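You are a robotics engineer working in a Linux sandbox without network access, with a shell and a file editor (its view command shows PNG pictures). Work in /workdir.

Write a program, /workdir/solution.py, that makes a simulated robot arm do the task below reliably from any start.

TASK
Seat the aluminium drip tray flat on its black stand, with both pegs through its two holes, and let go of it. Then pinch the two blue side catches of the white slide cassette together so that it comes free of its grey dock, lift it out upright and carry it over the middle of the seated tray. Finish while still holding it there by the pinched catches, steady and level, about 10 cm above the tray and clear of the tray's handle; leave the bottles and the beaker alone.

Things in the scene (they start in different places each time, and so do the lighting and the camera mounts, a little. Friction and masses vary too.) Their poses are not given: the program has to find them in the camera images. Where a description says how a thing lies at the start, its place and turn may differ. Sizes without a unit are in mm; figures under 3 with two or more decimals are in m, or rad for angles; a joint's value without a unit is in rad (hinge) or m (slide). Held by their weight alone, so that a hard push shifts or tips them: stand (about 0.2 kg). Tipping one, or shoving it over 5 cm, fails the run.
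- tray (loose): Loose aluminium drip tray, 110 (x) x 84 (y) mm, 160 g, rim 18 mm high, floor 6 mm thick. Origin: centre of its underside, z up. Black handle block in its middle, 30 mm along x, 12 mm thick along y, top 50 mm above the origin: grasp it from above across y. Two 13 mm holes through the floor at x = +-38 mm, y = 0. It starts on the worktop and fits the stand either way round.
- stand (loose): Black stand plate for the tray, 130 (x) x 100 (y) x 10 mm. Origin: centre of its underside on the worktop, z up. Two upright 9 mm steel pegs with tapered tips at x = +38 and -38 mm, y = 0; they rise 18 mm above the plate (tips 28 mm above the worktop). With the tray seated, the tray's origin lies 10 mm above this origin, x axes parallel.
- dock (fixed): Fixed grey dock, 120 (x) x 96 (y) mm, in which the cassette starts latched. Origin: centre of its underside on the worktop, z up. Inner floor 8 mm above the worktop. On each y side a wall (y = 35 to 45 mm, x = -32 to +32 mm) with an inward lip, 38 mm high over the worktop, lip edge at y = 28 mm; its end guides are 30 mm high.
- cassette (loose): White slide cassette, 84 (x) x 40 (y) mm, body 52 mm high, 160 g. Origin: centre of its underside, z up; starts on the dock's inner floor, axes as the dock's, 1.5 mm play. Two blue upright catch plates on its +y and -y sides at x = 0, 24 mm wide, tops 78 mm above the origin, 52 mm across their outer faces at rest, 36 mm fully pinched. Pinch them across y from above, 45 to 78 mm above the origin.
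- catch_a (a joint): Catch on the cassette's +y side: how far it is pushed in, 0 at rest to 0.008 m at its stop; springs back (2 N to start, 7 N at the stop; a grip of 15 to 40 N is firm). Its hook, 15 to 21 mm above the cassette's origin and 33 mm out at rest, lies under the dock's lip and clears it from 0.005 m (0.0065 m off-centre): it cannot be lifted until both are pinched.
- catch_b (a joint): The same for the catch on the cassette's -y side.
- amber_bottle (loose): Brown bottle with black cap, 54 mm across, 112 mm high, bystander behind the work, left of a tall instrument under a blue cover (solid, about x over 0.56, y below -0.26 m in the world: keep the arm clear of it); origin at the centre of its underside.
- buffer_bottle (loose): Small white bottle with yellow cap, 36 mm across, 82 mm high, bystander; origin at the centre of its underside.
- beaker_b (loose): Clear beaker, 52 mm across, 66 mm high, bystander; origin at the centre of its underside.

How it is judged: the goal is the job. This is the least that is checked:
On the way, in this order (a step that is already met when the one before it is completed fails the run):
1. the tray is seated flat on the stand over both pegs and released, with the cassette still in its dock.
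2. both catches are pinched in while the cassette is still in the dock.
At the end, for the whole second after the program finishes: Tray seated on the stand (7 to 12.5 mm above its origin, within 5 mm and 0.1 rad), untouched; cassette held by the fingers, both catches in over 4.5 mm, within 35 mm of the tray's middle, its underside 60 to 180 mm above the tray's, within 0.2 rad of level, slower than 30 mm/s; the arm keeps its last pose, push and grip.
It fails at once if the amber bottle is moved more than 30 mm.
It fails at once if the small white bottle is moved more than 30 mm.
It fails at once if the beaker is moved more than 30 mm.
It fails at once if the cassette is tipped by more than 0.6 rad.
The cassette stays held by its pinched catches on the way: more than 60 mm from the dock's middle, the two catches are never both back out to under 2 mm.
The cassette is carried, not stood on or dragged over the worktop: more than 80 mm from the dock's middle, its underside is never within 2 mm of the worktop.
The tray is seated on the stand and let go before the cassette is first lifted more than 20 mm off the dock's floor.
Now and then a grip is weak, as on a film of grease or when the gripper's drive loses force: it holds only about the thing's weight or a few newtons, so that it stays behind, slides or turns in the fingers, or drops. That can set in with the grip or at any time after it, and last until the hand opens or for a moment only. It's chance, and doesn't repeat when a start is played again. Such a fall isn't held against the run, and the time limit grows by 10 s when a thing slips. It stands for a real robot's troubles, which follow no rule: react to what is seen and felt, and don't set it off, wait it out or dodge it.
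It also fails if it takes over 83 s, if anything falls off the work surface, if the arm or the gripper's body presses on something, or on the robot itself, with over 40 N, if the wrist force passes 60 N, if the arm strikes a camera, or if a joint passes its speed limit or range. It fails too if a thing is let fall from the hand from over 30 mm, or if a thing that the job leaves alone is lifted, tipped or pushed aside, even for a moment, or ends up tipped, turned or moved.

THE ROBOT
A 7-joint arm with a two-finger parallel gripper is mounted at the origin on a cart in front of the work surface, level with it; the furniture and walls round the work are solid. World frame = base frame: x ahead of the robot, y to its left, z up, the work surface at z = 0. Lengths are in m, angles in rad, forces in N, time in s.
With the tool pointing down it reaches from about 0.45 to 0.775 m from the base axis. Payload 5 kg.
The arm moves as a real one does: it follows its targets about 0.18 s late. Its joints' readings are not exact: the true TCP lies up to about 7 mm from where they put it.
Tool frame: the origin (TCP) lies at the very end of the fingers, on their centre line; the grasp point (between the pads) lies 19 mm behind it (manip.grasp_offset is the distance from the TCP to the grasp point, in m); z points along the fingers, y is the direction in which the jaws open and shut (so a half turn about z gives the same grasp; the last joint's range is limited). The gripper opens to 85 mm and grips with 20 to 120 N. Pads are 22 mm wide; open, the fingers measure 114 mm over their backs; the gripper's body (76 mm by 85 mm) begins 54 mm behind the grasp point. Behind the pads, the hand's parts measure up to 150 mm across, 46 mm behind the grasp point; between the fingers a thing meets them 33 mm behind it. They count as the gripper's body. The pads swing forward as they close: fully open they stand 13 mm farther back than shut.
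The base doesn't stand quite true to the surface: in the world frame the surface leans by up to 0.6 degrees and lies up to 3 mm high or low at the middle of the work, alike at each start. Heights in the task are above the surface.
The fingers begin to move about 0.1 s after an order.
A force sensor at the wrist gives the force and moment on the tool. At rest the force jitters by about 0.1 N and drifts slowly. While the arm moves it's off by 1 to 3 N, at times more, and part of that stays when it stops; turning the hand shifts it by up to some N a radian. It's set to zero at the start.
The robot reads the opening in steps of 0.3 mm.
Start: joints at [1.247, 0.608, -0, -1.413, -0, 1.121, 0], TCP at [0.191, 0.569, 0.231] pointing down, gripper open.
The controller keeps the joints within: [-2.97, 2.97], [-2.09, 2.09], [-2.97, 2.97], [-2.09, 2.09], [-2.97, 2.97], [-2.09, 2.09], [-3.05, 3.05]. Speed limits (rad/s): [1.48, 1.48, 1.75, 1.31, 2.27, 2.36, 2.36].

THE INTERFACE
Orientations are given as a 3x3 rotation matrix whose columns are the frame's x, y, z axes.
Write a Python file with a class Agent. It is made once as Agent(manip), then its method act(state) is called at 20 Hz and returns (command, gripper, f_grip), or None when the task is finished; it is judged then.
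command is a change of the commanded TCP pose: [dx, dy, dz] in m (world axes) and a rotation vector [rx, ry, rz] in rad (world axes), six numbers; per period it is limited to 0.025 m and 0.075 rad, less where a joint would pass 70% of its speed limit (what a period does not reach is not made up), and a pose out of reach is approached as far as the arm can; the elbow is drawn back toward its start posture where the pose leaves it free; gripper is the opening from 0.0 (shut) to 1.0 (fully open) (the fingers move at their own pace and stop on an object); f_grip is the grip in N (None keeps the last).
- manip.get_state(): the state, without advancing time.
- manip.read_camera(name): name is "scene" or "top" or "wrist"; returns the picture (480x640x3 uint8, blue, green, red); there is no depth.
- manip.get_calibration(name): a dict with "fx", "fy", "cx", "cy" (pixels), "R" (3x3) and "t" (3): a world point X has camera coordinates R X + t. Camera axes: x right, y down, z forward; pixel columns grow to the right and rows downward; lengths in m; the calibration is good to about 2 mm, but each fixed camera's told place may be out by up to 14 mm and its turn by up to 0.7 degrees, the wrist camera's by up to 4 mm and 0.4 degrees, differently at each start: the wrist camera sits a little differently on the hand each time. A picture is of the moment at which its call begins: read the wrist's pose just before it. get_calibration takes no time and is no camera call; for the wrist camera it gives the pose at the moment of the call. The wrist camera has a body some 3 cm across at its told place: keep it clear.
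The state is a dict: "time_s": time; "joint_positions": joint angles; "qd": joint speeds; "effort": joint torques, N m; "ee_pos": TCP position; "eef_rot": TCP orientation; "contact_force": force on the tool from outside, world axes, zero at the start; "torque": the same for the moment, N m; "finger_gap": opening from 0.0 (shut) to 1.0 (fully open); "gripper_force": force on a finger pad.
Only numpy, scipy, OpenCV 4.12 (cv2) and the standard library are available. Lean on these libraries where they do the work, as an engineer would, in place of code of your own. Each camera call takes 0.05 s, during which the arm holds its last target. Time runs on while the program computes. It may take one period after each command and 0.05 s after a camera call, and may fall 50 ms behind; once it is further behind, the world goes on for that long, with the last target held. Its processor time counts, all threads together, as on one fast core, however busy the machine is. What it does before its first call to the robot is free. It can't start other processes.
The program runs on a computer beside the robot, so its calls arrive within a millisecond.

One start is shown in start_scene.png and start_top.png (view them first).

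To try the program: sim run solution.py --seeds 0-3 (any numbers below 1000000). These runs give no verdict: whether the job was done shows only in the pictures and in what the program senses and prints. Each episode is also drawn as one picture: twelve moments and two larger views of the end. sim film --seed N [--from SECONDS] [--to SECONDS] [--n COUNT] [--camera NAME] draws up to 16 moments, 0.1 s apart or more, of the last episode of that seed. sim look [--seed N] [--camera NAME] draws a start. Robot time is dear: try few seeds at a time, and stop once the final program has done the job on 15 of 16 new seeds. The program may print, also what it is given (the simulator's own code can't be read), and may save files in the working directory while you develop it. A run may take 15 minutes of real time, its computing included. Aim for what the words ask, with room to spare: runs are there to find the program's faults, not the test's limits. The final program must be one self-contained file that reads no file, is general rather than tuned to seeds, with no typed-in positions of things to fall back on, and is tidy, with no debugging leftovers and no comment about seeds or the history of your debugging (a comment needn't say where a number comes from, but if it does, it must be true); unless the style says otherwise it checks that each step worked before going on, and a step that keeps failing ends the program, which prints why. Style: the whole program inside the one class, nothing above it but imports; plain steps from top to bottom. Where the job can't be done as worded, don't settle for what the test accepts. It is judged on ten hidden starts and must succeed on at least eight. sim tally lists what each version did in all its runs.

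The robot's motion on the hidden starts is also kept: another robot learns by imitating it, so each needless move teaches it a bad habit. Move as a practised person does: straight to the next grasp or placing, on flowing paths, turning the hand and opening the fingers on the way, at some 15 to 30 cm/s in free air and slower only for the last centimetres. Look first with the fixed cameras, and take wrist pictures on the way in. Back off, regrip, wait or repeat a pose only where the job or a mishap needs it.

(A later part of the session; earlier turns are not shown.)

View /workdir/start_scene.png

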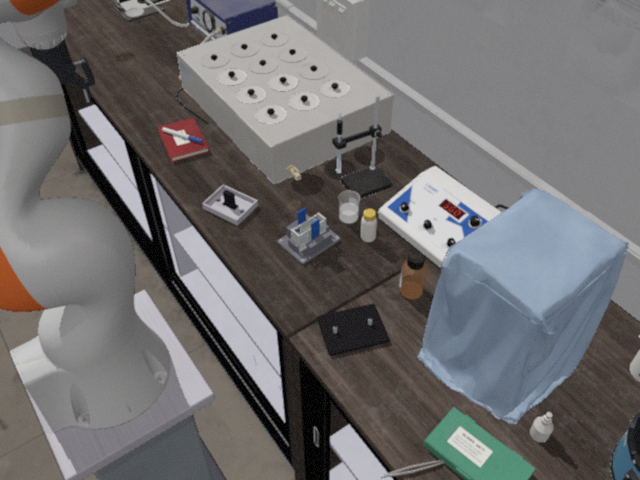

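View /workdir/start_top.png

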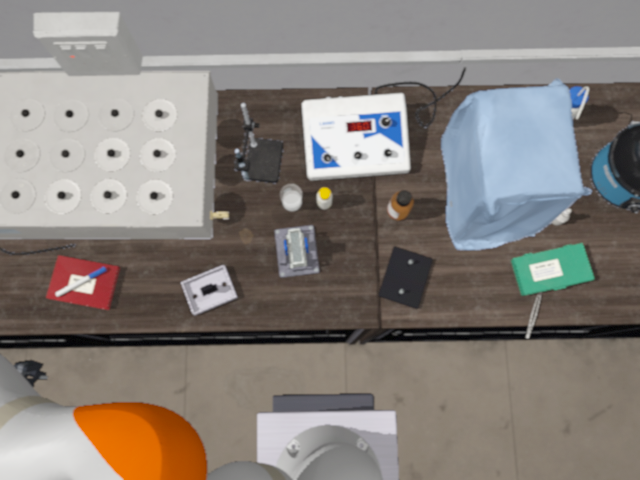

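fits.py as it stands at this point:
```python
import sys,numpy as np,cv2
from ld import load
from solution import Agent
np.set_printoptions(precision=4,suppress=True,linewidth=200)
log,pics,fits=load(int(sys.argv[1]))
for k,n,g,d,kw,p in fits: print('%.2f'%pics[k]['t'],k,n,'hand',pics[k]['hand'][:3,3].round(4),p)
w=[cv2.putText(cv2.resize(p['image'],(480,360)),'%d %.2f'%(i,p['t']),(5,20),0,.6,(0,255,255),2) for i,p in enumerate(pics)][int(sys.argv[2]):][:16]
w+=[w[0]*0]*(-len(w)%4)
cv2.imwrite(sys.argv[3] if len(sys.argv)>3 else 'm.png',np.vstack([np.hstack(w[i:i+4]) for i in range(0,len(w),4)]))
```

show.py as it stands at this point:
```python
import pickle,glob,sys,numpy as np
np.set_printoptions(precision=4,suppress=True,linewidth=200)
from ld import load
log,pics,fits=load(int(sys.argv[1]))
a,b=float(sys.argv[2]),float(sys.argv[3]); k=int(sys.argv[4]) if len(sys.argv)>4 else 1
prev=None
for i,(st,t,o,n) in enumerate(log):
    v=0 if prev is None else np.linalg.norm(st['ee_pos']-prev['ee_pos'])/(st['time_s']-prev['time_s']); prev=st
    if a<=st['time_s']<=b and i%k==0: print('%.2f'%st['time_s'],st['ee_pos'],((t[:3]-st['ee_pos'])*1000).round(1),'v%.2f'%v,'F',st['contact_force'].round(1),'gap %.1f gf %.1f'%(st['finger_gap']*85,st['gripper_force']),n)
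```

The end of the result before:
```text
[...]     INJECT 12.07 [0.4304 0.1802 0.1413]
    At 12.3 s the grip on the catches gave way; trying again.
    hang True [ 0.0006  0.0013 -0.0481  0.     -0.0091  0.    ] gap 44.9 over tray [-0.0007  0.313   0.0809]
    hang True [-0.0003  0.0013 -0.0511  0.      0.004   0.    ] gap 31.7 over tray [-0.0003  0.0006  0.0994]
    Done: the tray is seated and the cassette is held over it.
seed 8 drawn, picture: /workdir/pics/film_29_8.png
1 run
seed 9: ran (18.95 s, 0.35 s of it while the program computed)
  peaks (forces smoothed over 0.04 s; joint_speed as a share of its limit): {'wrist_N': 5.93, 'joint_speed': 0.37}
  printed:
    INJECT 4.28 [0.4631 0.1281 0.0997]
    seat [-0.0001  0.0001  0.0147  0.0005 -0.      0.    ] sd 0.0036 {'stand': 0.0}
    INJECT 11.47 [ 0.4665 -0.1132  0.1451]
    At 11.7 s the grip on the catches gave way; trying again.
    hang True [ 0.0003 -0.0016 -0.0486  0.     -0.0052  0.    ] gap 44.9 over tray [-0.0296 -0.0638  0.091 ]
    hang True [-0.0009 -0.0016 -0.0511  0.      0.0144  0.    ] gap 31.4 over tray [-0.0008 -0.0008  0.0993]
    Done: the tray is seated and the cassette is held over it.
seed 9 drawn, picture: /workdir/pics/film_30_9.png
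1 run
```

```bash
cd /workdir; python3 fits.py -3 4 m3.png | cut -c1-130; python3 show.py -3 9 21 6 | cut -c1-150; echo; python3 fits.py -1 3 m1.png | cut -c1-130;  python3 show.py -1 11.4 16 3| cut -c1-150; python3 show.py -2 0 30 | awk '{s=$0; sub(/.*F \[/,"",s); sub(/\].*/,"",s); split(s,a," "); if (a[1]^2+a[2]^2+a[3]^2>30) print}'
```

View /workdir/m3.png

View /workdir/m1.png

```text
2.73 1 tray hand [0.4551 0.068  0.1524] [ 0.5022 -0.0019  0.0019  1.5892  0.     -0.      0.0007  1.    ]
3.12 2 tray hand [0.4965 0.0057 0.1153] [ 0.503  -0.0024  0.0021  1.5894  0.0002  0.      0.0003  1.    ]
4.12 3 tray hand [ 0.503  -0.0024  0.0277] [ 0.5039 -0.0031  0.0016  1.587   0.0002  0.      0.0002  1.    ]
5.62 4 tray hand [0.4967 0.0386 0.1264] [ 0.5037 -0.0023  0.0016  1.5852  0.      0.      0.0006  1.    ]
5.62 4 tray hand [0.4967 0.0386 0.1264] [ 0.5036 -0.0024  0.0015  1.5842  0.0062  0.0102  0.0011  1.    ]
5.62 4 tray hand [0.4967 0.0386 0.1264] [ 0.5037 -0.0023  0.0016  1.5852  0.      0.      0.0006  1.    ]
5.62 4 tray hand [0.4967 0.0386 0.1264] [ 0.5035 -0.0024  0.0015  1.5841  0.0058  0.0106  0.0011  1.    ]
5.62 4 tray hand [0.4967 0.0386 0.1264] [ 0.5037 -0.0023  0.0016  1.5853  0.      0.      0.0006  1.    ]
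5.62 4 tray hand [0.4967 0.0386 0.1264] [ 0.5036 -0.0024  0.0016  1.5843  0.0067  0.0094  0.0011  1.    ]
5.62 4 tray hand [0.4967 0.0386 0.1264] [ 0.5037 -0.0023  0.0016  1.5852  0.      0.      0.0006  1.    ]
5.62 4 tray hand [0.4967 0.0386 0.1264] [ 0.5036 -0.0024  0.0015  1.5842  0.0059  0.0106  0.0011  1.    ]
6.02 5 tray hand [0.4971 0.0354 0.1378] [ 0.5036 -0.0023  0.0016  1.5852  0.      0.      0.0006  1.    ]
6.42 6 tray hand [0.5025 0.0028 0.115 ] [ 0.5035 -0.0026  0.0021  1.5856  0.0002  0.      0.0003  1.    ]
6.77 7 tray hand [ 0.5028 -0.0024  0.0587] [ 0.5037 -0.0031  0.0014  1.5871  0.0002  0.      0.0003  1.    ]
7.47 8 tray hand [ 0.5028 -0.0031  0.027 ] [ 0.5037 -0.0032  0.0016  1.5853  0.0002  0.      0.0002  1.    ]
10.32 9 tray hand [0.4627 0.2512 0.1265] [ 0.5037 -0.0032  0.003   1.5853  0.      0.      0.02    0.    ]
10.32 9 tray hand [0.4627 0.2512 0.1265] [ 0.5037 -0.0032  0.003   1.5853  0.      0.      0.02    0.    ]
10.32 9 tray hand [0.4627 0.2512 0.1265] [ 0.5037 -0.0032  0.02    1.5853  0.      0.      0.02    0.    ]
10.32 9 tray hand [0.4627 0.2512 0.1265] [ 0.5037 -0.0032  0.02    1.5853  0.      0.      0.02    0.    ]
10.32 9 tray hand [0.4627 0.2512 0.1265] [0.4743 0.1828 0.0004 0.5126 0.0001 0.0001 0.0003 1.    ]
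10.32 9 tray hand [0.4627 0.2512 0.1265] [0.4742 0.1829 0.0005 0.5116 0.0059 0.0074 0.0005 1.    ]
10.32 9 tray hand [0.4627 0.2512 0.1265] [0.4743 0.1828 0.0005 0.5124 0.0001 0.0001 0.0003 1.    ]
10.32 9 tray hand [0.4627 0.2512 0.1265] [0.4742 0.1829 0.0005 0.5116 0.006  0.0073 0.0005 1.    ]
10.68 10 tray hand [0.4631 0.2479 0.1375] [0.4743 0.1828 0.0004 0.5127 0.0002 0.0001 0.0003 1.    ]
11.07 11 tray hand [0.4703 0.207  0.1357] [0.4748 0.1833 0.0005 0.5133 0.0002 0.0001 0.0004 1.    ]
11.43 12 tray hand [0.4745 0.185  0.083 ] [0.4753 0.1832 0.0001 0.5134 0.0002 0.0001 0.0003 1.    ]
12.28 13 tray hand [0.4749 0.184  0.0257] [0.4755 0.1832 0.0003 0.5106 0.0002 0.0001 0.0002 1.    ]
13.18 14 tray hand [0.4663 0.237  0.0989] [ 0.4665  0.2362  0.0733  0.2054 -0.0024 -0.      0.0002  1.    ]
13.18 14 stand hand [0.4663 0.237  0.0989] [ 0.4517  0.3754 -0.002  -0.4627 -0.0004  0.0002  0.0002  1.    ]
13.57 15 tray hand [0.4621 0.3002 0.0986] [ 0.4622  0.2993  0.073  -0.071   0.0015  0.0001  0.0002  0.9888]
13.57 15 stand hand [0.4621 0.3002 0.0986] [ 0.4506  0.3745 -0.0023 -0.4626 -0.0004  0.0002  0.0005  1.    ]
13.93 16 tray hand [0.4556 0.3502 0.0936] [ 0.4554  0.3494  0.0682 -0.3205  0.004   0.0002  0.0002  0.9944]
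13.93 16 stand hand [0.4556 0.3502 0.0936] [ 0.4497  0.3736 -0.0026 -0.4625 -0.0004  0.0002  0.0039  0.9865]
17.12 17 tray hand [0.45   0.3745 0.0346] [ 0.4497  0.3735  0.0096 -0.463   0.0012  0.0001  0.0002  0.9775]
17.48 18 tray hand [0.45   0.3745 0.0354] [ 0.4497  0.3736  0.0095 -0.462  -0.0004  0.0002  0.0002  0.9667]
19.98 19 cassette hand [ 0.4392 -0.1149  0.1399] [ 0.4454 -0.2082  0.0095 -0.2228  0.0002 -0.0001  0.0007  0.8519]
20.38 20 cassette hand [ 0.4445 -0.1909  0.1219] [ 0.4463 -0.2075  0.0093 -0.227   0.0005 -0.0001  0.0006  0.8804]
22.62 23 cassette hand [ 0.4468 -0.2067  0.1287] [ 0.4412 -0.2092  0.0028 -0.1719 -0.     -0.      0.0019  0.4352]
22.62 23 cassette hand [ 0.4468 -0.2067  0.1287] [ 0.4452 -0.2116  0.0156 -0.2466  0.     -0.      0.0011  0.4815]
22.62 23 cassette hand [ 0.4468 -0.2067  0.1287] [ 0.4454 -0.2116  0.0154 -0.2367 -0.     -0.      0.0012  0.4907]
22.62 23 cassette hand [ 0.4468 -0.2067  0.1287] [ 0.4452 -0.2116  0.0155 -0.246   0.     -0.      0.0011  0.4815]
23.48 24 cassette hand [ 0.4468 -0.2067  0.2234] [ 0.4455 -0.2103  0.0126 -0.225  -0.0001  0.      0.0028  0.4907]
23.48 24 cassette hand [ 0.4468 -0.2067  0.2234] [ 0.4454 -0.2102  0.0121 -0.2275 -0.      0.      0.0027  0.4722]
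23.48 24 cassette hand [ 0.4468 -0.2067  0.2234] [ 0.4453 -0.2101  0.0118 -0.2258 -0.      0.      0.0027  0.4815]
23.48 24 cassette hand [ 0.4468 -0.2067  0.2234] [ 0.4452 -0.2093  0.0102 -0.2249 -0.      0.      0.0024  0.5   ]
23.83 27 cassette hand [ 0.4466 -0.2065  0.2286] [ 0.4448 -0.2096  0.0084 -0.2162 -0.0001  0.      0.0025  0.5   ]
24.23 28 cassette hand [ 0.4478 -0.2029  0.1833] [ 0.4451 -0.2108  0.0131 -0.2298 -0.0001  0.      0.0019  0.5   ]
24.63 29 cassette hand [ 0.4482 -0.2     0.139 ] [ 0.4451 -0.2117  0.0151 -0.2397 -0.0001 -0.      0.0013  0.5243]
25.03 30 cassette hand [ 0.4482 -0.1995  0.1234] [ 0.4449 -0.2119  0.015  -0.243  -0.0001 -0.      0.0011  0.5778]
25.43 31 cassette hand [ 0.4483 -0.1994  0.1184] [ 0.445  -0.212   0.0153 -0.2411 -0.0001 -0.      0.001   0.6023]
25.83 32 cassette hand [ 0.447  -0.2047  0.104 ] [ 0.445  -0.2122  0.0163 -0.2505 -0.0001 -0.      0.0008  0.5765]
9.17 [0.4746 0.1767 0.0999] [-5.8 34.8  0.1] v0.16 F [-0.   0.3  1.3] gap 16.9 gf 0.0 place_tray/seat_tray/glide
9.47 [0.4671 0.2241 0.1   ] [-4.6 26.9  0. ] v0.16 F [ 0.2  0.2 -1. ] gap 4.7 gf 0.0 recover_tray/move_fingers
9.77 [0.4629 0.2495 0.1   ] [-0.3  1.6  0. ] v0.02 F [ 0.7 -0.4  0.3] gap 28.0 gf 0.0 recover_tray/move_fingers
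10.07 [0.4625 0.251  0.1037] [ 0.1  0.1 21.3] v0.05 F [ 0.4 -0.3 -0.8] gap 30.0 gf 0.0 recover_tray/find_again/glide
10.47 [0.4627 0.2511 0.1333] [ 0.2 -2.   5.3] v0.04 F [0.5 0.1 0.2] gap 30.0 gf 0.0 place_tray/pick_tray/reach_for/glide
10.82 [0.4648 0.238  0.1392] [  4.3 -25.9   0.5] v0.07 F [ 0.6  1.4 -0.2] gap 30.0 gf 0.0 place_tray/pick_tray/reach_for/glide
11.18 [0.4723 0.1949 0.1255] [  1.9 -10.9 -36.3] v0.16 F [ 0.6 -1.  -0.2] gap 30.0 gf 0.0 place_tray/pick_tray/reach_for/glide
11.53 [0.4744 0.1843 0.0666] [  0.4  -0.3 -23.6] v0.16 F [-0.3 -0.  -1.6] gap 30.0 gf 0.0 place_tray/pick_tray/reach_for/glide
11.82 [0.4748 0.184  0.0377] [  0.   -0.  -12.1] v0.07 F [ 0.  -0.5  0. ] gap 30.0 gf 0.0 place_tray/pick_tray/reach_for/glide
12.12 [0.4748 0.184  0.026 ] [0.  0.  0.1] v0.01 F [ 0.6 -0.  -0.2] gap 24.0 gf 0.0 place_tray/pick_tray/move_fingers
12.47 [0.4748 0.184  0.0273] [ 0.1  0.  18.7] v0.02 F [ 0.6  0.2 -2.9] gap 11.5 gf 27.2 place_tray/seat_tray/glide
12.78 [0.4747 0.1863 0.0653] [-4.  22.2 31.8] v0.20 F [ 0.9 -2.  -0.5] gap 11.5 gf 27.2 place_tray/seat_tray/glide
13.07 [0.4689 0.2216 0.0971] [-6.2 34.3  2.9] v0.16 F [ 0.3 -0.5 -1.1] gap 11.5 gf 27.2 place_tray/seat_tray/glide
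13.43 [0.4624 0.2728 0.0994] [-0.8 40.8 -1.2] v0.16 F [ 0.8 -1.4 -1.3] gap 11.5 gf 27.2 place_tray/seat_tray/glide
13.78 [0.4592 0.3294 0.0976] [-5.8 31.2 -6.3] v0.13 F [ 0.3 -1.  -1.3] gap 11.5 gf 27.2 place_tray/seat_tray/glide
14.12 [0.4519 0.3689 0.0807] [ -1.8   5.7 -21.2] v0.10 F [-0.5  1.  -0.7] gap 11.5 gf 27.2 place_tray/seat_tray/glide
14.43 [0.45   0.3742 0.0555] [-0.1  0.3 -8.8] v0.06 F [ 1.2 -0.4 -2.1] gap 11.5 gf 27.2 place_tray/seat_tray/glide
14.72 [0.4499 0.3744 0.0457] [ 0.1  0.1 -2.4] v0.02 F [ 0.6 -0.1 -1.7] gap 11.5 gf 27.2 place_tray/seat_tray/glide
15.03 [0.4499 0.3745 0.0429] [ 0.1  0.1 -0.9] v0.01 F [ 0.5 -0.2 -1.6] gap 11.5 gf 27.2 place_tray/seat_tray/glide
15.32 [0.4499 0.3745 0.0416] [ 0.1  0.  -0.8] v0.00 F [ 0.4 -0.3 -1.9] gap 11.5 gf 27.2 place_tray/seat_tray/glide
15.62 [0.4499 0.3745 0.0404] [ 0.1  0.  -0.8] v0.00 F [ 0.4 -0.5 -1.9] gap 11.5 gf 27.2 place_tray/seat_tray/glide
15.93 [0.4499 0.3745 0.0392] [ 0.1  0.  -0.8] v0.00 F [ 0.3 -0.3 -1.7] gap 11.5 gf 27.2 place_tray/seat_tray/glide
16.23 [0.4499 0.3745 0.038 ] [ 0.1  0.  -0.8] v0.00 F [ 0.5 -0.5 -1.9] gap 11.5 gf 27.2 place_tray/seat_tray/glide
16.52 [0.4499 0.3745 0.0368] [ 0.1  0.  -0.8] v0.00 F [ 0.6 -0.4 -1.8] gap 11.5 gf 27.2 place_tray/seat_tray/glide
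16.82 [0.4499 0.3745 0.0356] [ 0.1  0.  -0.8] v0.00 F [ 0.4 -0.5 -1.7] gap 11.5 gf 27.2 place_tray/seat_tray/glide
17.12 [0.45   0.3745 0.0346] [-0.   0.   0.9] v0.00 F [ 0.2 -1.3  3.4] gap 11.5 gf 28.3 place_tray/release_tray/move_fingers
17.48 [0.45   0.3745 0.0354] [-0.  -0.   2.1] v0.00 F [ 0.5 -0.3  0. ] gap 30.0 gf 0.0 fetch_cassette/pinch_cassette/reach_for/glide
17.82 [0.4499 0.3744 0.0485] [ 0.1  0.1 42.4] v0.11 F [-0.2 -0.5 -2.1] gap 30.0 gf 0.0 fetch_cassette/pinch_cassette/reach_for/glide
18.12 [0.4501 0.3655 0.11  ] [ -1.4 -44.6  28.5] v0.24 F [1.  1.7 1.9] gap 35.8 gf 0.0 fetch_cassette/pinch_cassette/reach_for/glide
18.43 [0.4491 0.2988 0.1382] [ -2.3 -58.2   1.8] v0.26 F [ 1.  -0.4  0.9] gap 66.1 gf 0.0 fetch_cassette/pinch_cassette/reach_for/glide
18.73 [0.4472 0.2188 0.14  ] [ -2.4 -58.7  -0. ] v0.27 F [ 0.3 -0.7  0.3] gap 66.1 gf 0.0 fetch_cassette/pinch_cassette/reach_for/glide
19.02 [0.4453 0.1384 0.14  ] [ -2.3 -58.7  -0. ] v0.27 F [ 0.3  0.2 -0.2] gap 66.1 gf 0.0 fetch_cassette/pinch_cassette/reach_for/glide
19.32 [0.4434 0.0581 0.14  ] [ -2.3 -58.8  -0. ] v0.27 F [ 0.6 -0.5 -0. ] gap 66.1 gf 0.0 fetch_cassette/pinch_cassette/reach_for/glide
19.62 [ 0.4414 -0.0222  0.14  ] [ -2.3 -58.9  -0. ] v0.27 F [ 0.6  1.5 -0.8] gap 66.1 gf 0.0 fetch_cassette/pinch_cassette/reach_for/glide
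19.93 [ 0.4396 -0.1023  0.14  ] [ -2.1 -50.   -1.3] v0.26 F [ 1.  -0.7 -0.2] gap 66.1 gf 0.0 fetch_cassette/pinch_cassette/reach_for/glide
20.27 [ 0.4423 -0.1724  0.1334] [  3.1 -34.6 -30.5] v0.22 F [ 0.7 -0.   0.7] gap 66.1 gf 0.0 fetch_cassette/pinch_cassette/reach_for/glide
20.62 [ 0.4459 -0.2058  0.0893] [  0.5  -0.8 -22.3] v0.12 F [ 0.4 -0.  -0.7] gap 66.1 gf 0.0 fetch_cassette/pinch_cassette/reach_for/glide
20.93 [ 0.4465 -0.2066  0.0631] [ 0.  -0.  -7.8] v0.06 F [ 0.7 -0.7 -0.2] gap 66.1 gf 0.0 fetch_cassette/pinch_cassette/reach_for/settle

1.82 1 tray hand [0.3763 0.3008 0.1601] [ 0.4149  0.2155 -0.0022  1.1529 -0.      0.      0.0008  0.9794]
2.23 2 tray hand [0.4135 0.2295 0.1164] [ 0.4154  0.2195  0.0009  1.1546 -0.      0.      0.0004  0.8394]
3.23 3 tray hand [0.4153 0.2195 0.0266] [0.4166 0.2184 0.0024 1.155  0.     0.0001 0.0002 0.9663]
4.38 4 tray hand [0.4728 0.1093 0.0999] [0.4735 0.1078 0.0757 0.7462 0.0013 0.0002 0.0002 0.9663]
4.38 4 stand hand [0.4728 0.1093 0.0999] [ 0.5187 -0.0056 -0.0003  0.4085 -0.      0.      0.0015  0.7928]
4.78 5 tray hand [0.5004 0.039  0.098 ] [ 0.5011  0.0373  0.0538  0.5426 -0.0022  0.0001  0.0002  0.9763]
4.78 5 stand hand [0.5004 0.039  0.098 ] [ 0.5192 -0.0047 -0.0006  0.4079  0.      0.      0.0036  0.9355]
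7.28 6 tray hand [ 0.5188 -0.0029  0.0579] [ 0.5192 -0.0047  0.0141  0.4078 -0.0025  0.0001  0.0002  0.9762]
7.62 7 tray hand [ 0.5188 -0.0029  0.0587] [ 0.5191 -0.0047  0.0142  0.4084 -0.      0.      0.0002  0.9706]
8.62 8 cassette hand [ 0.4759 -0.1042  0.1395] [ 0.44   -0.188   0.008   0.3491  0.      0.      0.008   0.    ]
9.03 9 cassette hand [ 0.4531 -0.1553  0.1343] [ 0.4296 -0.1907  0.0113  0.2726 -0.     -0.0001  0.0032  0.9474]
9.43 10 cassette hand [ 0.4353 -0.1834  0.1113] [ 0.4293 -0.1908  0.0106  0.2692  0.0001 -0.0001  0.0005  0.9167]
13.22 13 cassette hand [ 0.4689 -0.1063  0.1472] [ 0.4293 -0.1908  0.003   0.2692  0.      0.      0.02    0.    ]
13.22 13 cassette hand [ 0.4689 -0.1063  0.1472] [ 0.4293 -0.1908  0.02    0.2692  0.      0.      0.02    0.    ]
13.22 13 cassette hand [ 0.4689 -0.1063  0.1472] [ 0.5321 -0.0793  0.0031  0.3047  0.     -0.      0.001   0.75  ]
13.22 13 cassette hand [ 0.4689 -0.1063  0.1472] [ 0.5322 -0.0812  0.0134  0.2955 -0.      0.      0.0009  0.4815]
14.07 14 cassette hand [ 0.4692 -0.1063  0.2235] [ 0.4293 -0.1908  0.003   0.2692  0.      0.      0.02    0.    ]
14.07 14 cassette hand [ 0.4692 -0.1063  0.2235] [ 0.4293 -0.1908  0.02    0.2692  0.      0.      0.02    0.    ]
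14.07 14 cassette hand [ 0.4692 -0.1063  0.2235] [ 0.5323 -0.0784  0.0042  0.3061 -0.      0.      0.0021  0.787 ]
14.07 14 cassette hand [ 0.4692 -0.1063  0.2235] [ 0.5326 -0.0811  0.024   0.3007 -0.      0.      0.0015  0.5278]
14.45 15 cassette hand [ 0.4733 -0.1044  0.2239] [ 0.5325 -0.0782  0.0034  0.3069  0.0001  0.      0.0018  0.7963]
14.80 16 cassette hand [ 0.5051 -0.0899  0.1775] [ 0.5324 -0.0784  0.0039  0.3004 -0.     -0.      0.0011  0.5926]
15.20 17 cassette hand [ 0.531  -0.0774  0.0988] [ 0.5315 -0.0791  0.0038  0.3017 -0.0001 -0.      0.0004  0.7963]
11.47 [ 0.4665 -0.1132  0.1451] [24.2 52.1  9.8] v0.26 F [-0.3 -1.6 -0.4] gap 31.7 gf 26.8 fetch_cassette/present_cassette/glide
11.62 [ 0.4834 -0.0781  0.1518] [20.9 45.3  7.9] v0.26 F [-1.5 -1.2 -2.4] gap 37.8 gf 5.8 fetch_cassette/present_cassette/glide
11.82 [ 0.5003 -0.0423  0.1581] [-1.  -1.2 -0.2] v0.13 F [0.5 2.1 0.3] gap 58.0 gf 0.0 recover_cassette/glide
11.97 [ 0.5003 -0.0414  0.1582] [-13.9 -28.8  -4.8] v0.05 F [0.2 1.3 0.5] gap 58.0 gf 0.0 recover_cassette/glide
12.12 [ 0.4917 -0.0599  0.1551] [-22.7 -46.4  -7.9] v0.18 F [ 0.   1.5 -0.8] gap 44.9 gf 0.0 recover_cassette/glide
12.28 [ 0.4776 -0.0894  0.1501] [ -8.7 -16.8  -2.9] v0.21 F [-1.  -3.2 -0.5] gap 22.3 gf 0.0 recover_cassette/settle
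12.43 [ 0.4709 -0.1028  0.1479] [-2.  -3.5 -0.7] v0.06 F [-0.9 -1.2  0.2] gap 0.7 gf 0.0 recover_cassette/settle
12.57 [ 0.4693 -0.1056  0.1473] [-0.4 -0.7 -0.1] v0.01 F [-0.2 -0.5 -0.2] gap 0.0 gf 0.0 recover_cassette/move_fingers
12.72 [ 0.469  -0.1062  0.1472] [-0.1 -0.1 -0. ] v0.00 F [-0.4 -0.5 -0.1] gap 13.2 gf 0.0 recover_cassette/move_fingers
12.88 [ 0.4689 -0.1063  0.1472] [-0. -0. -0.] v0.00 F [-0.3 -0.4  0.1] gap 35.4 gf 0.0 recover_cassette/move_fingers
13.03 [ 0.4689 -0.1063  0.1472] [-0. -0.  0.] v0.00 F [-0.3 -0.5  0.1] gap 57.7 gf 0.0 recover_cassette/move_fingers
13.18 [ 0.4689 -0.1063  0.1472] [-0.  0.  0.] v0.00 F [-0.3 -0.5 -0. ] gap 66.1 gf 0.0 recover_cassette/find_again/glide
13.43 [ 0.4689 -0.1063  0.1475] [ 0.1 -0.  11.7] v0.01 F [-0.6 -0.4 -0.5] gap 66.1 gf 0.0 recover_cassette/find_again/glide
13.57 [ 0.4688 -0.1063  0.1547] [ 0.1 -0.  33. ] v0.08 F [-0.5  0.1 -1.9] gap 66.1 gf 0.0 recover_cassette/find_again/glide
13.72 [ 0.4691 -0.1063  0.1758] [-0.1  0.  37. ] v0.17 F [-0.  -0.3 -0.4] gap 66.1 gf 0.0 recover_cassette/find_again/glide
13.88 [ 0.4693 -0.1063  0.201 ] [-0.4  0.  26.6] v0.16 F [-0.3 -0.1  1.1] gap 66.1 gf 0.0 recover_cassette/find_again/glide
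14.03 [ 0.4692 -0.1063  0.2196] [-0.3  0.1 10.4] v0.10 F [-0.8 -0.2  1.5] gap 66.1 gf 0.0 recover_cassette/find_again/settle
14.30 [ 0.4692 -0.1062  0.2292] [ 6.4  3.  -8.6] v0.01 F [-0.9 -0.5  0.3] gap 66.1 gf 0.0 fetch_cassette/pinch_cassette/reach_for/glide
14.45 [ 0.4733 -0.1044  0.2239] [ 19.    9.1 -27.5] v0.08 F [-1.  -0.9  1.7] gap 66.1 gf 0.0 fetch_cassette/pinch_cassette/reach_for/glide
14.65 [ 0.4873 -0.0981  0.2043] [ 26.3  12.7 -41. ] v0.16 F [-1.2 -1.   1.9] gap 66.1 gf 0.0 fetch_cassette/pinch_cassette/reach_for/glide
14.80 [ 0.5051 -0.0899  0.1775] [ 23.   11.3 -51.3] v0.24 F [ 0.1 -0.9  0.8] gap 66.1 gf 0.0 fetch_cassette/pinch_cassette/reach_for/glide
15.00 [ 0.5234 -0.0811  0.1388] [  8.7   4.4 -45.6] v0.20 F [1.3 1.  1. ] gap 66.1 gf 0.0 fetch_cassette/pinch_cassette/reach_for/glide
15.15 [ 0.5301 -0.0779  0.1081] [  2.    1.2 -35.6] v0.20 F [ 0.9 -0.2  0.2] gap 66.1 gf 0.0 fetch_cassette/pinch_cassette/reach_for/glide
15.35 [ 0.5318 -0.0769  0.0787] [ -0.6  -0.6 -18.6] v0.10 F [-0.4 -0.3 -1.1] gap 66.1 gf 0.0 fetch_cassette/pinch_cassette/reach_for/glide
15.50 [ 0.5314 -0.0773  0.0658] [ -0.4  -0.3 -13.6] v0.08 F [-0.8 -0.3 -0.5] gap 66.1 gf 0.0 fetch_cassette/pinch_cassette/reach_for/glide
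15.65 [ 0.5312 -0.0775  0.0563] [-0.1 -0.1 -6.5] v0.06 F [-0.5 -0.4 -0. ] gap 66.1 gf 0.0 fetch_cassette/pinch_cassette/reach_for/settle
15.80 [ 0.531  -0.0776  0.0514] [ 0.  -0.  -1.6] v0.02 F [-0.5 -0.5 -0.1] gap 66.1 gf 0.0 fetch_cassette/pinch_cassette/move_fingers
15.95 [ 0.531  -0.0776  0.051 ] [0.  0.  4.8] v0.01 F [-0.8 -0.6  5.3] gap 45.6 gf 3.6 fetch_cassette/pinch_cassette/move_fingers
6.92 [ 0.4322 -0.1862  0.0571] [0.  0.  0.7] v0.07 F [-1.3 -2.5  9.8] gap 12.1 gf 7.1 place_tray/seat_tray/halt
6.97 [ 0.4326 -0.1865  0.0547] [-0.4  0.3  3.1] v0.05 F [-1.9  5.1 41.7] gap 11.1 gf 27.7 place_tray/release_tray/move_fingers
```

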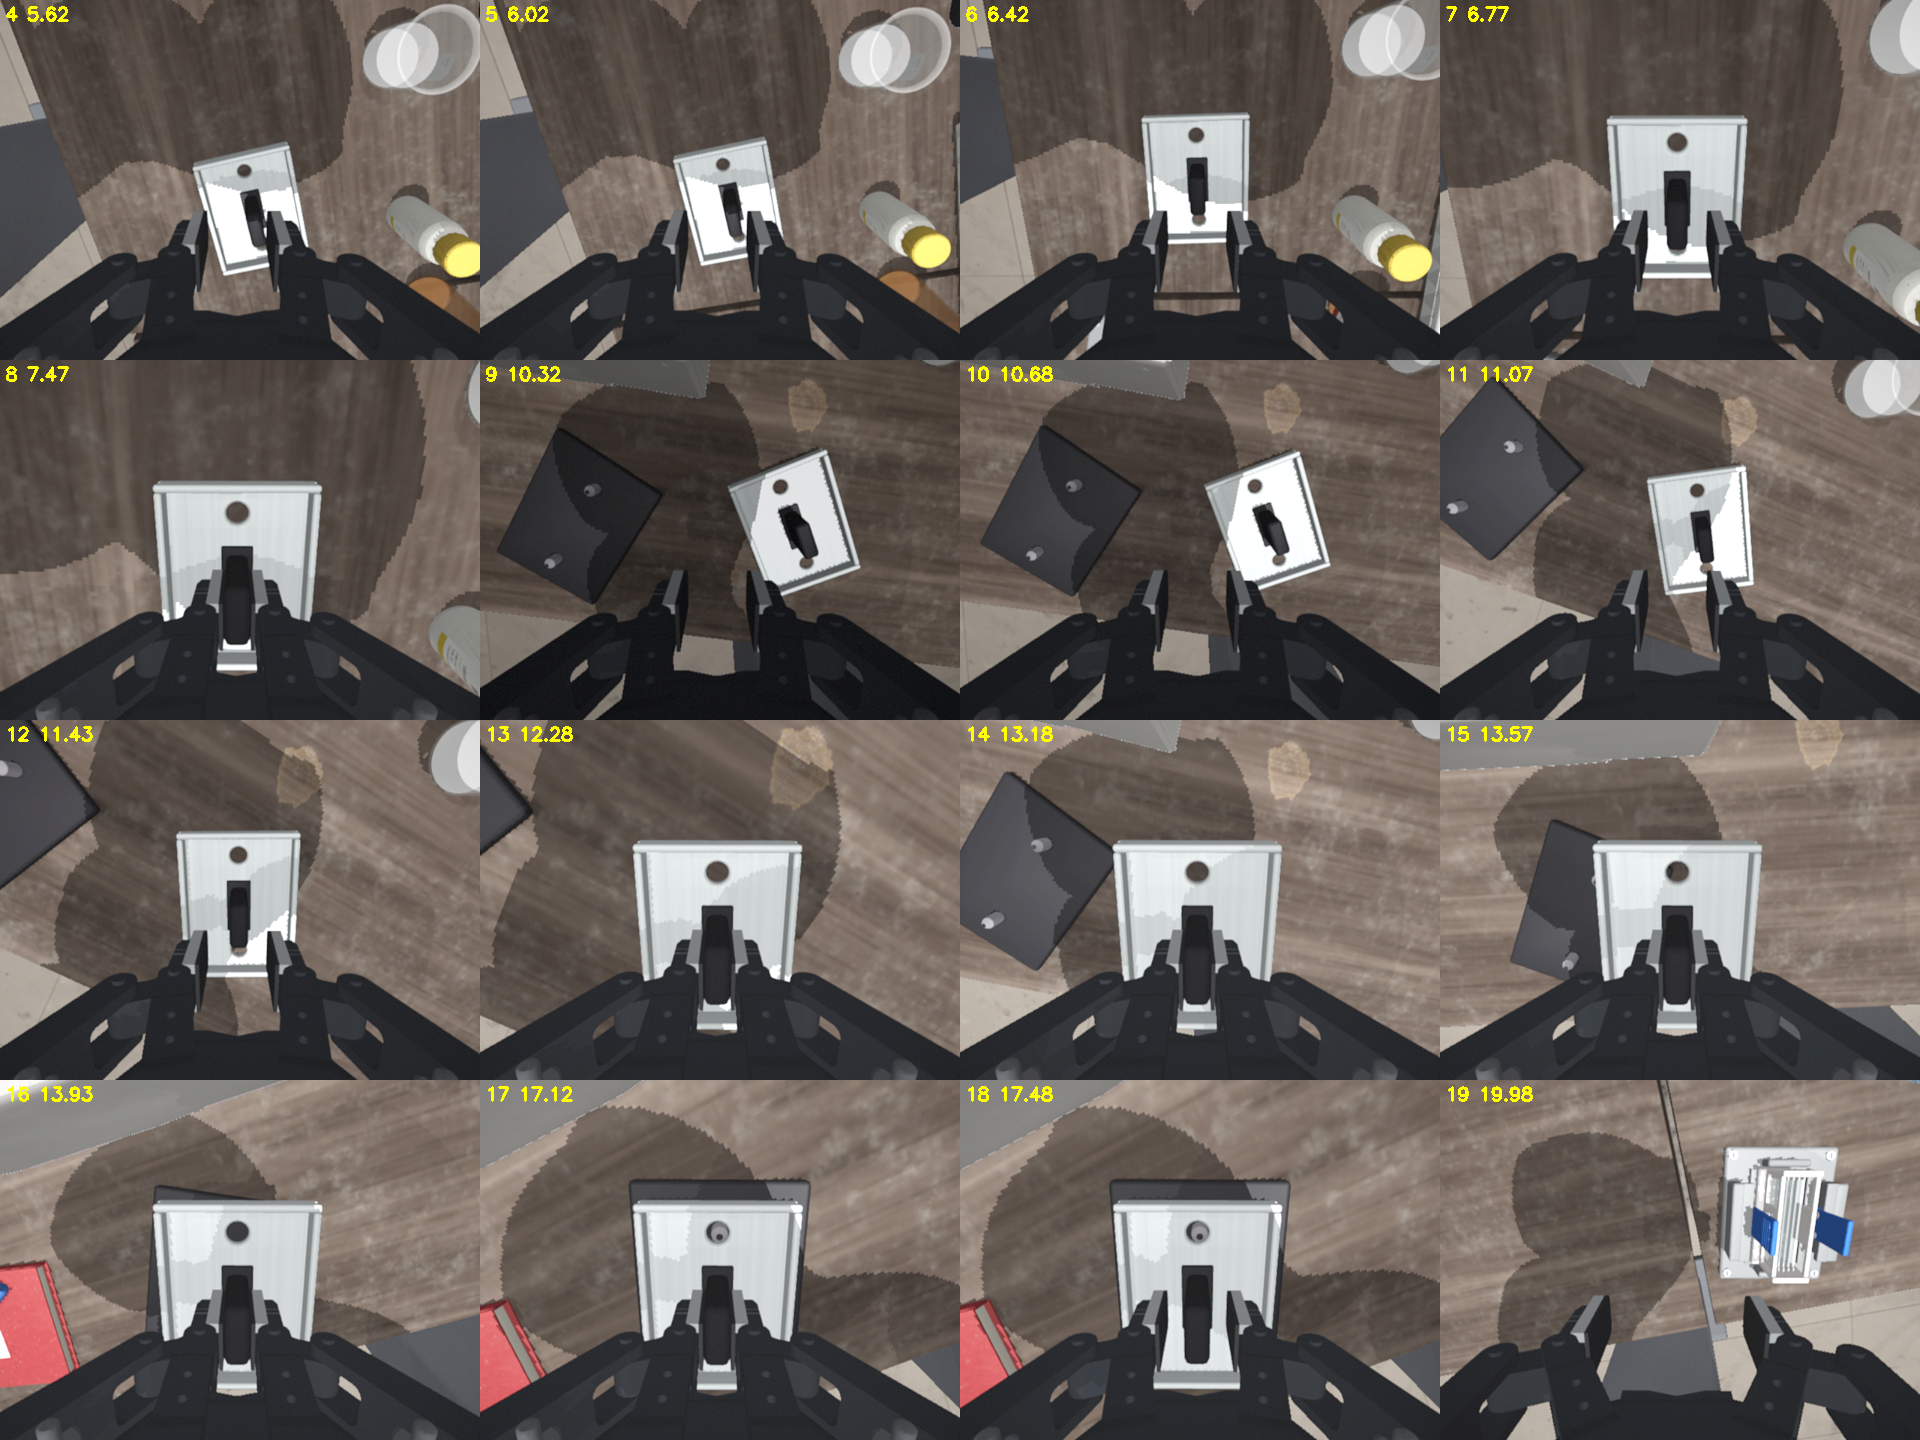

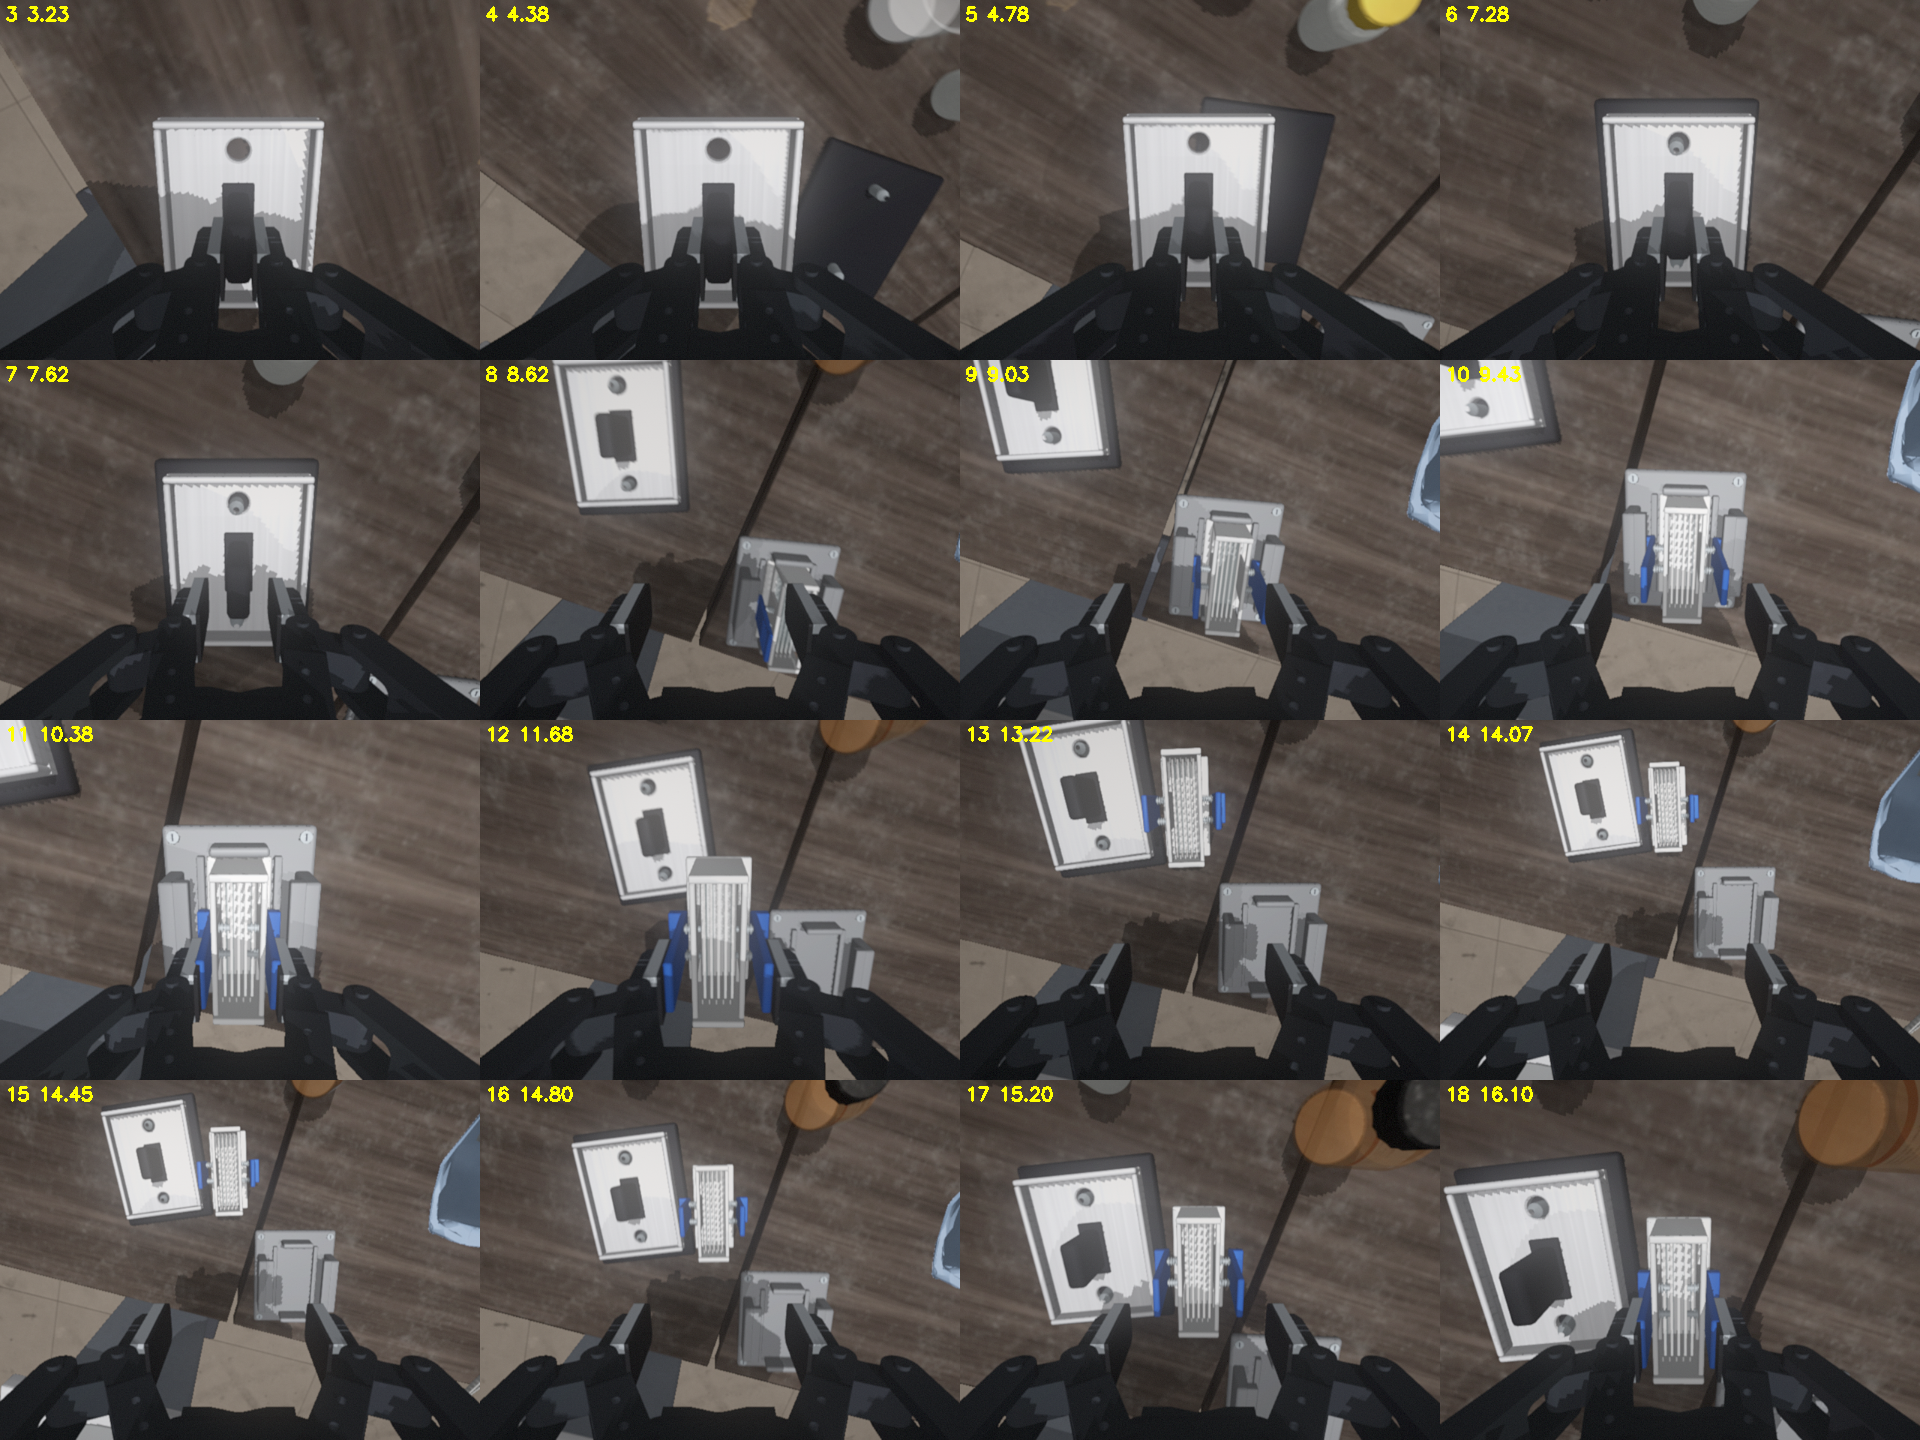

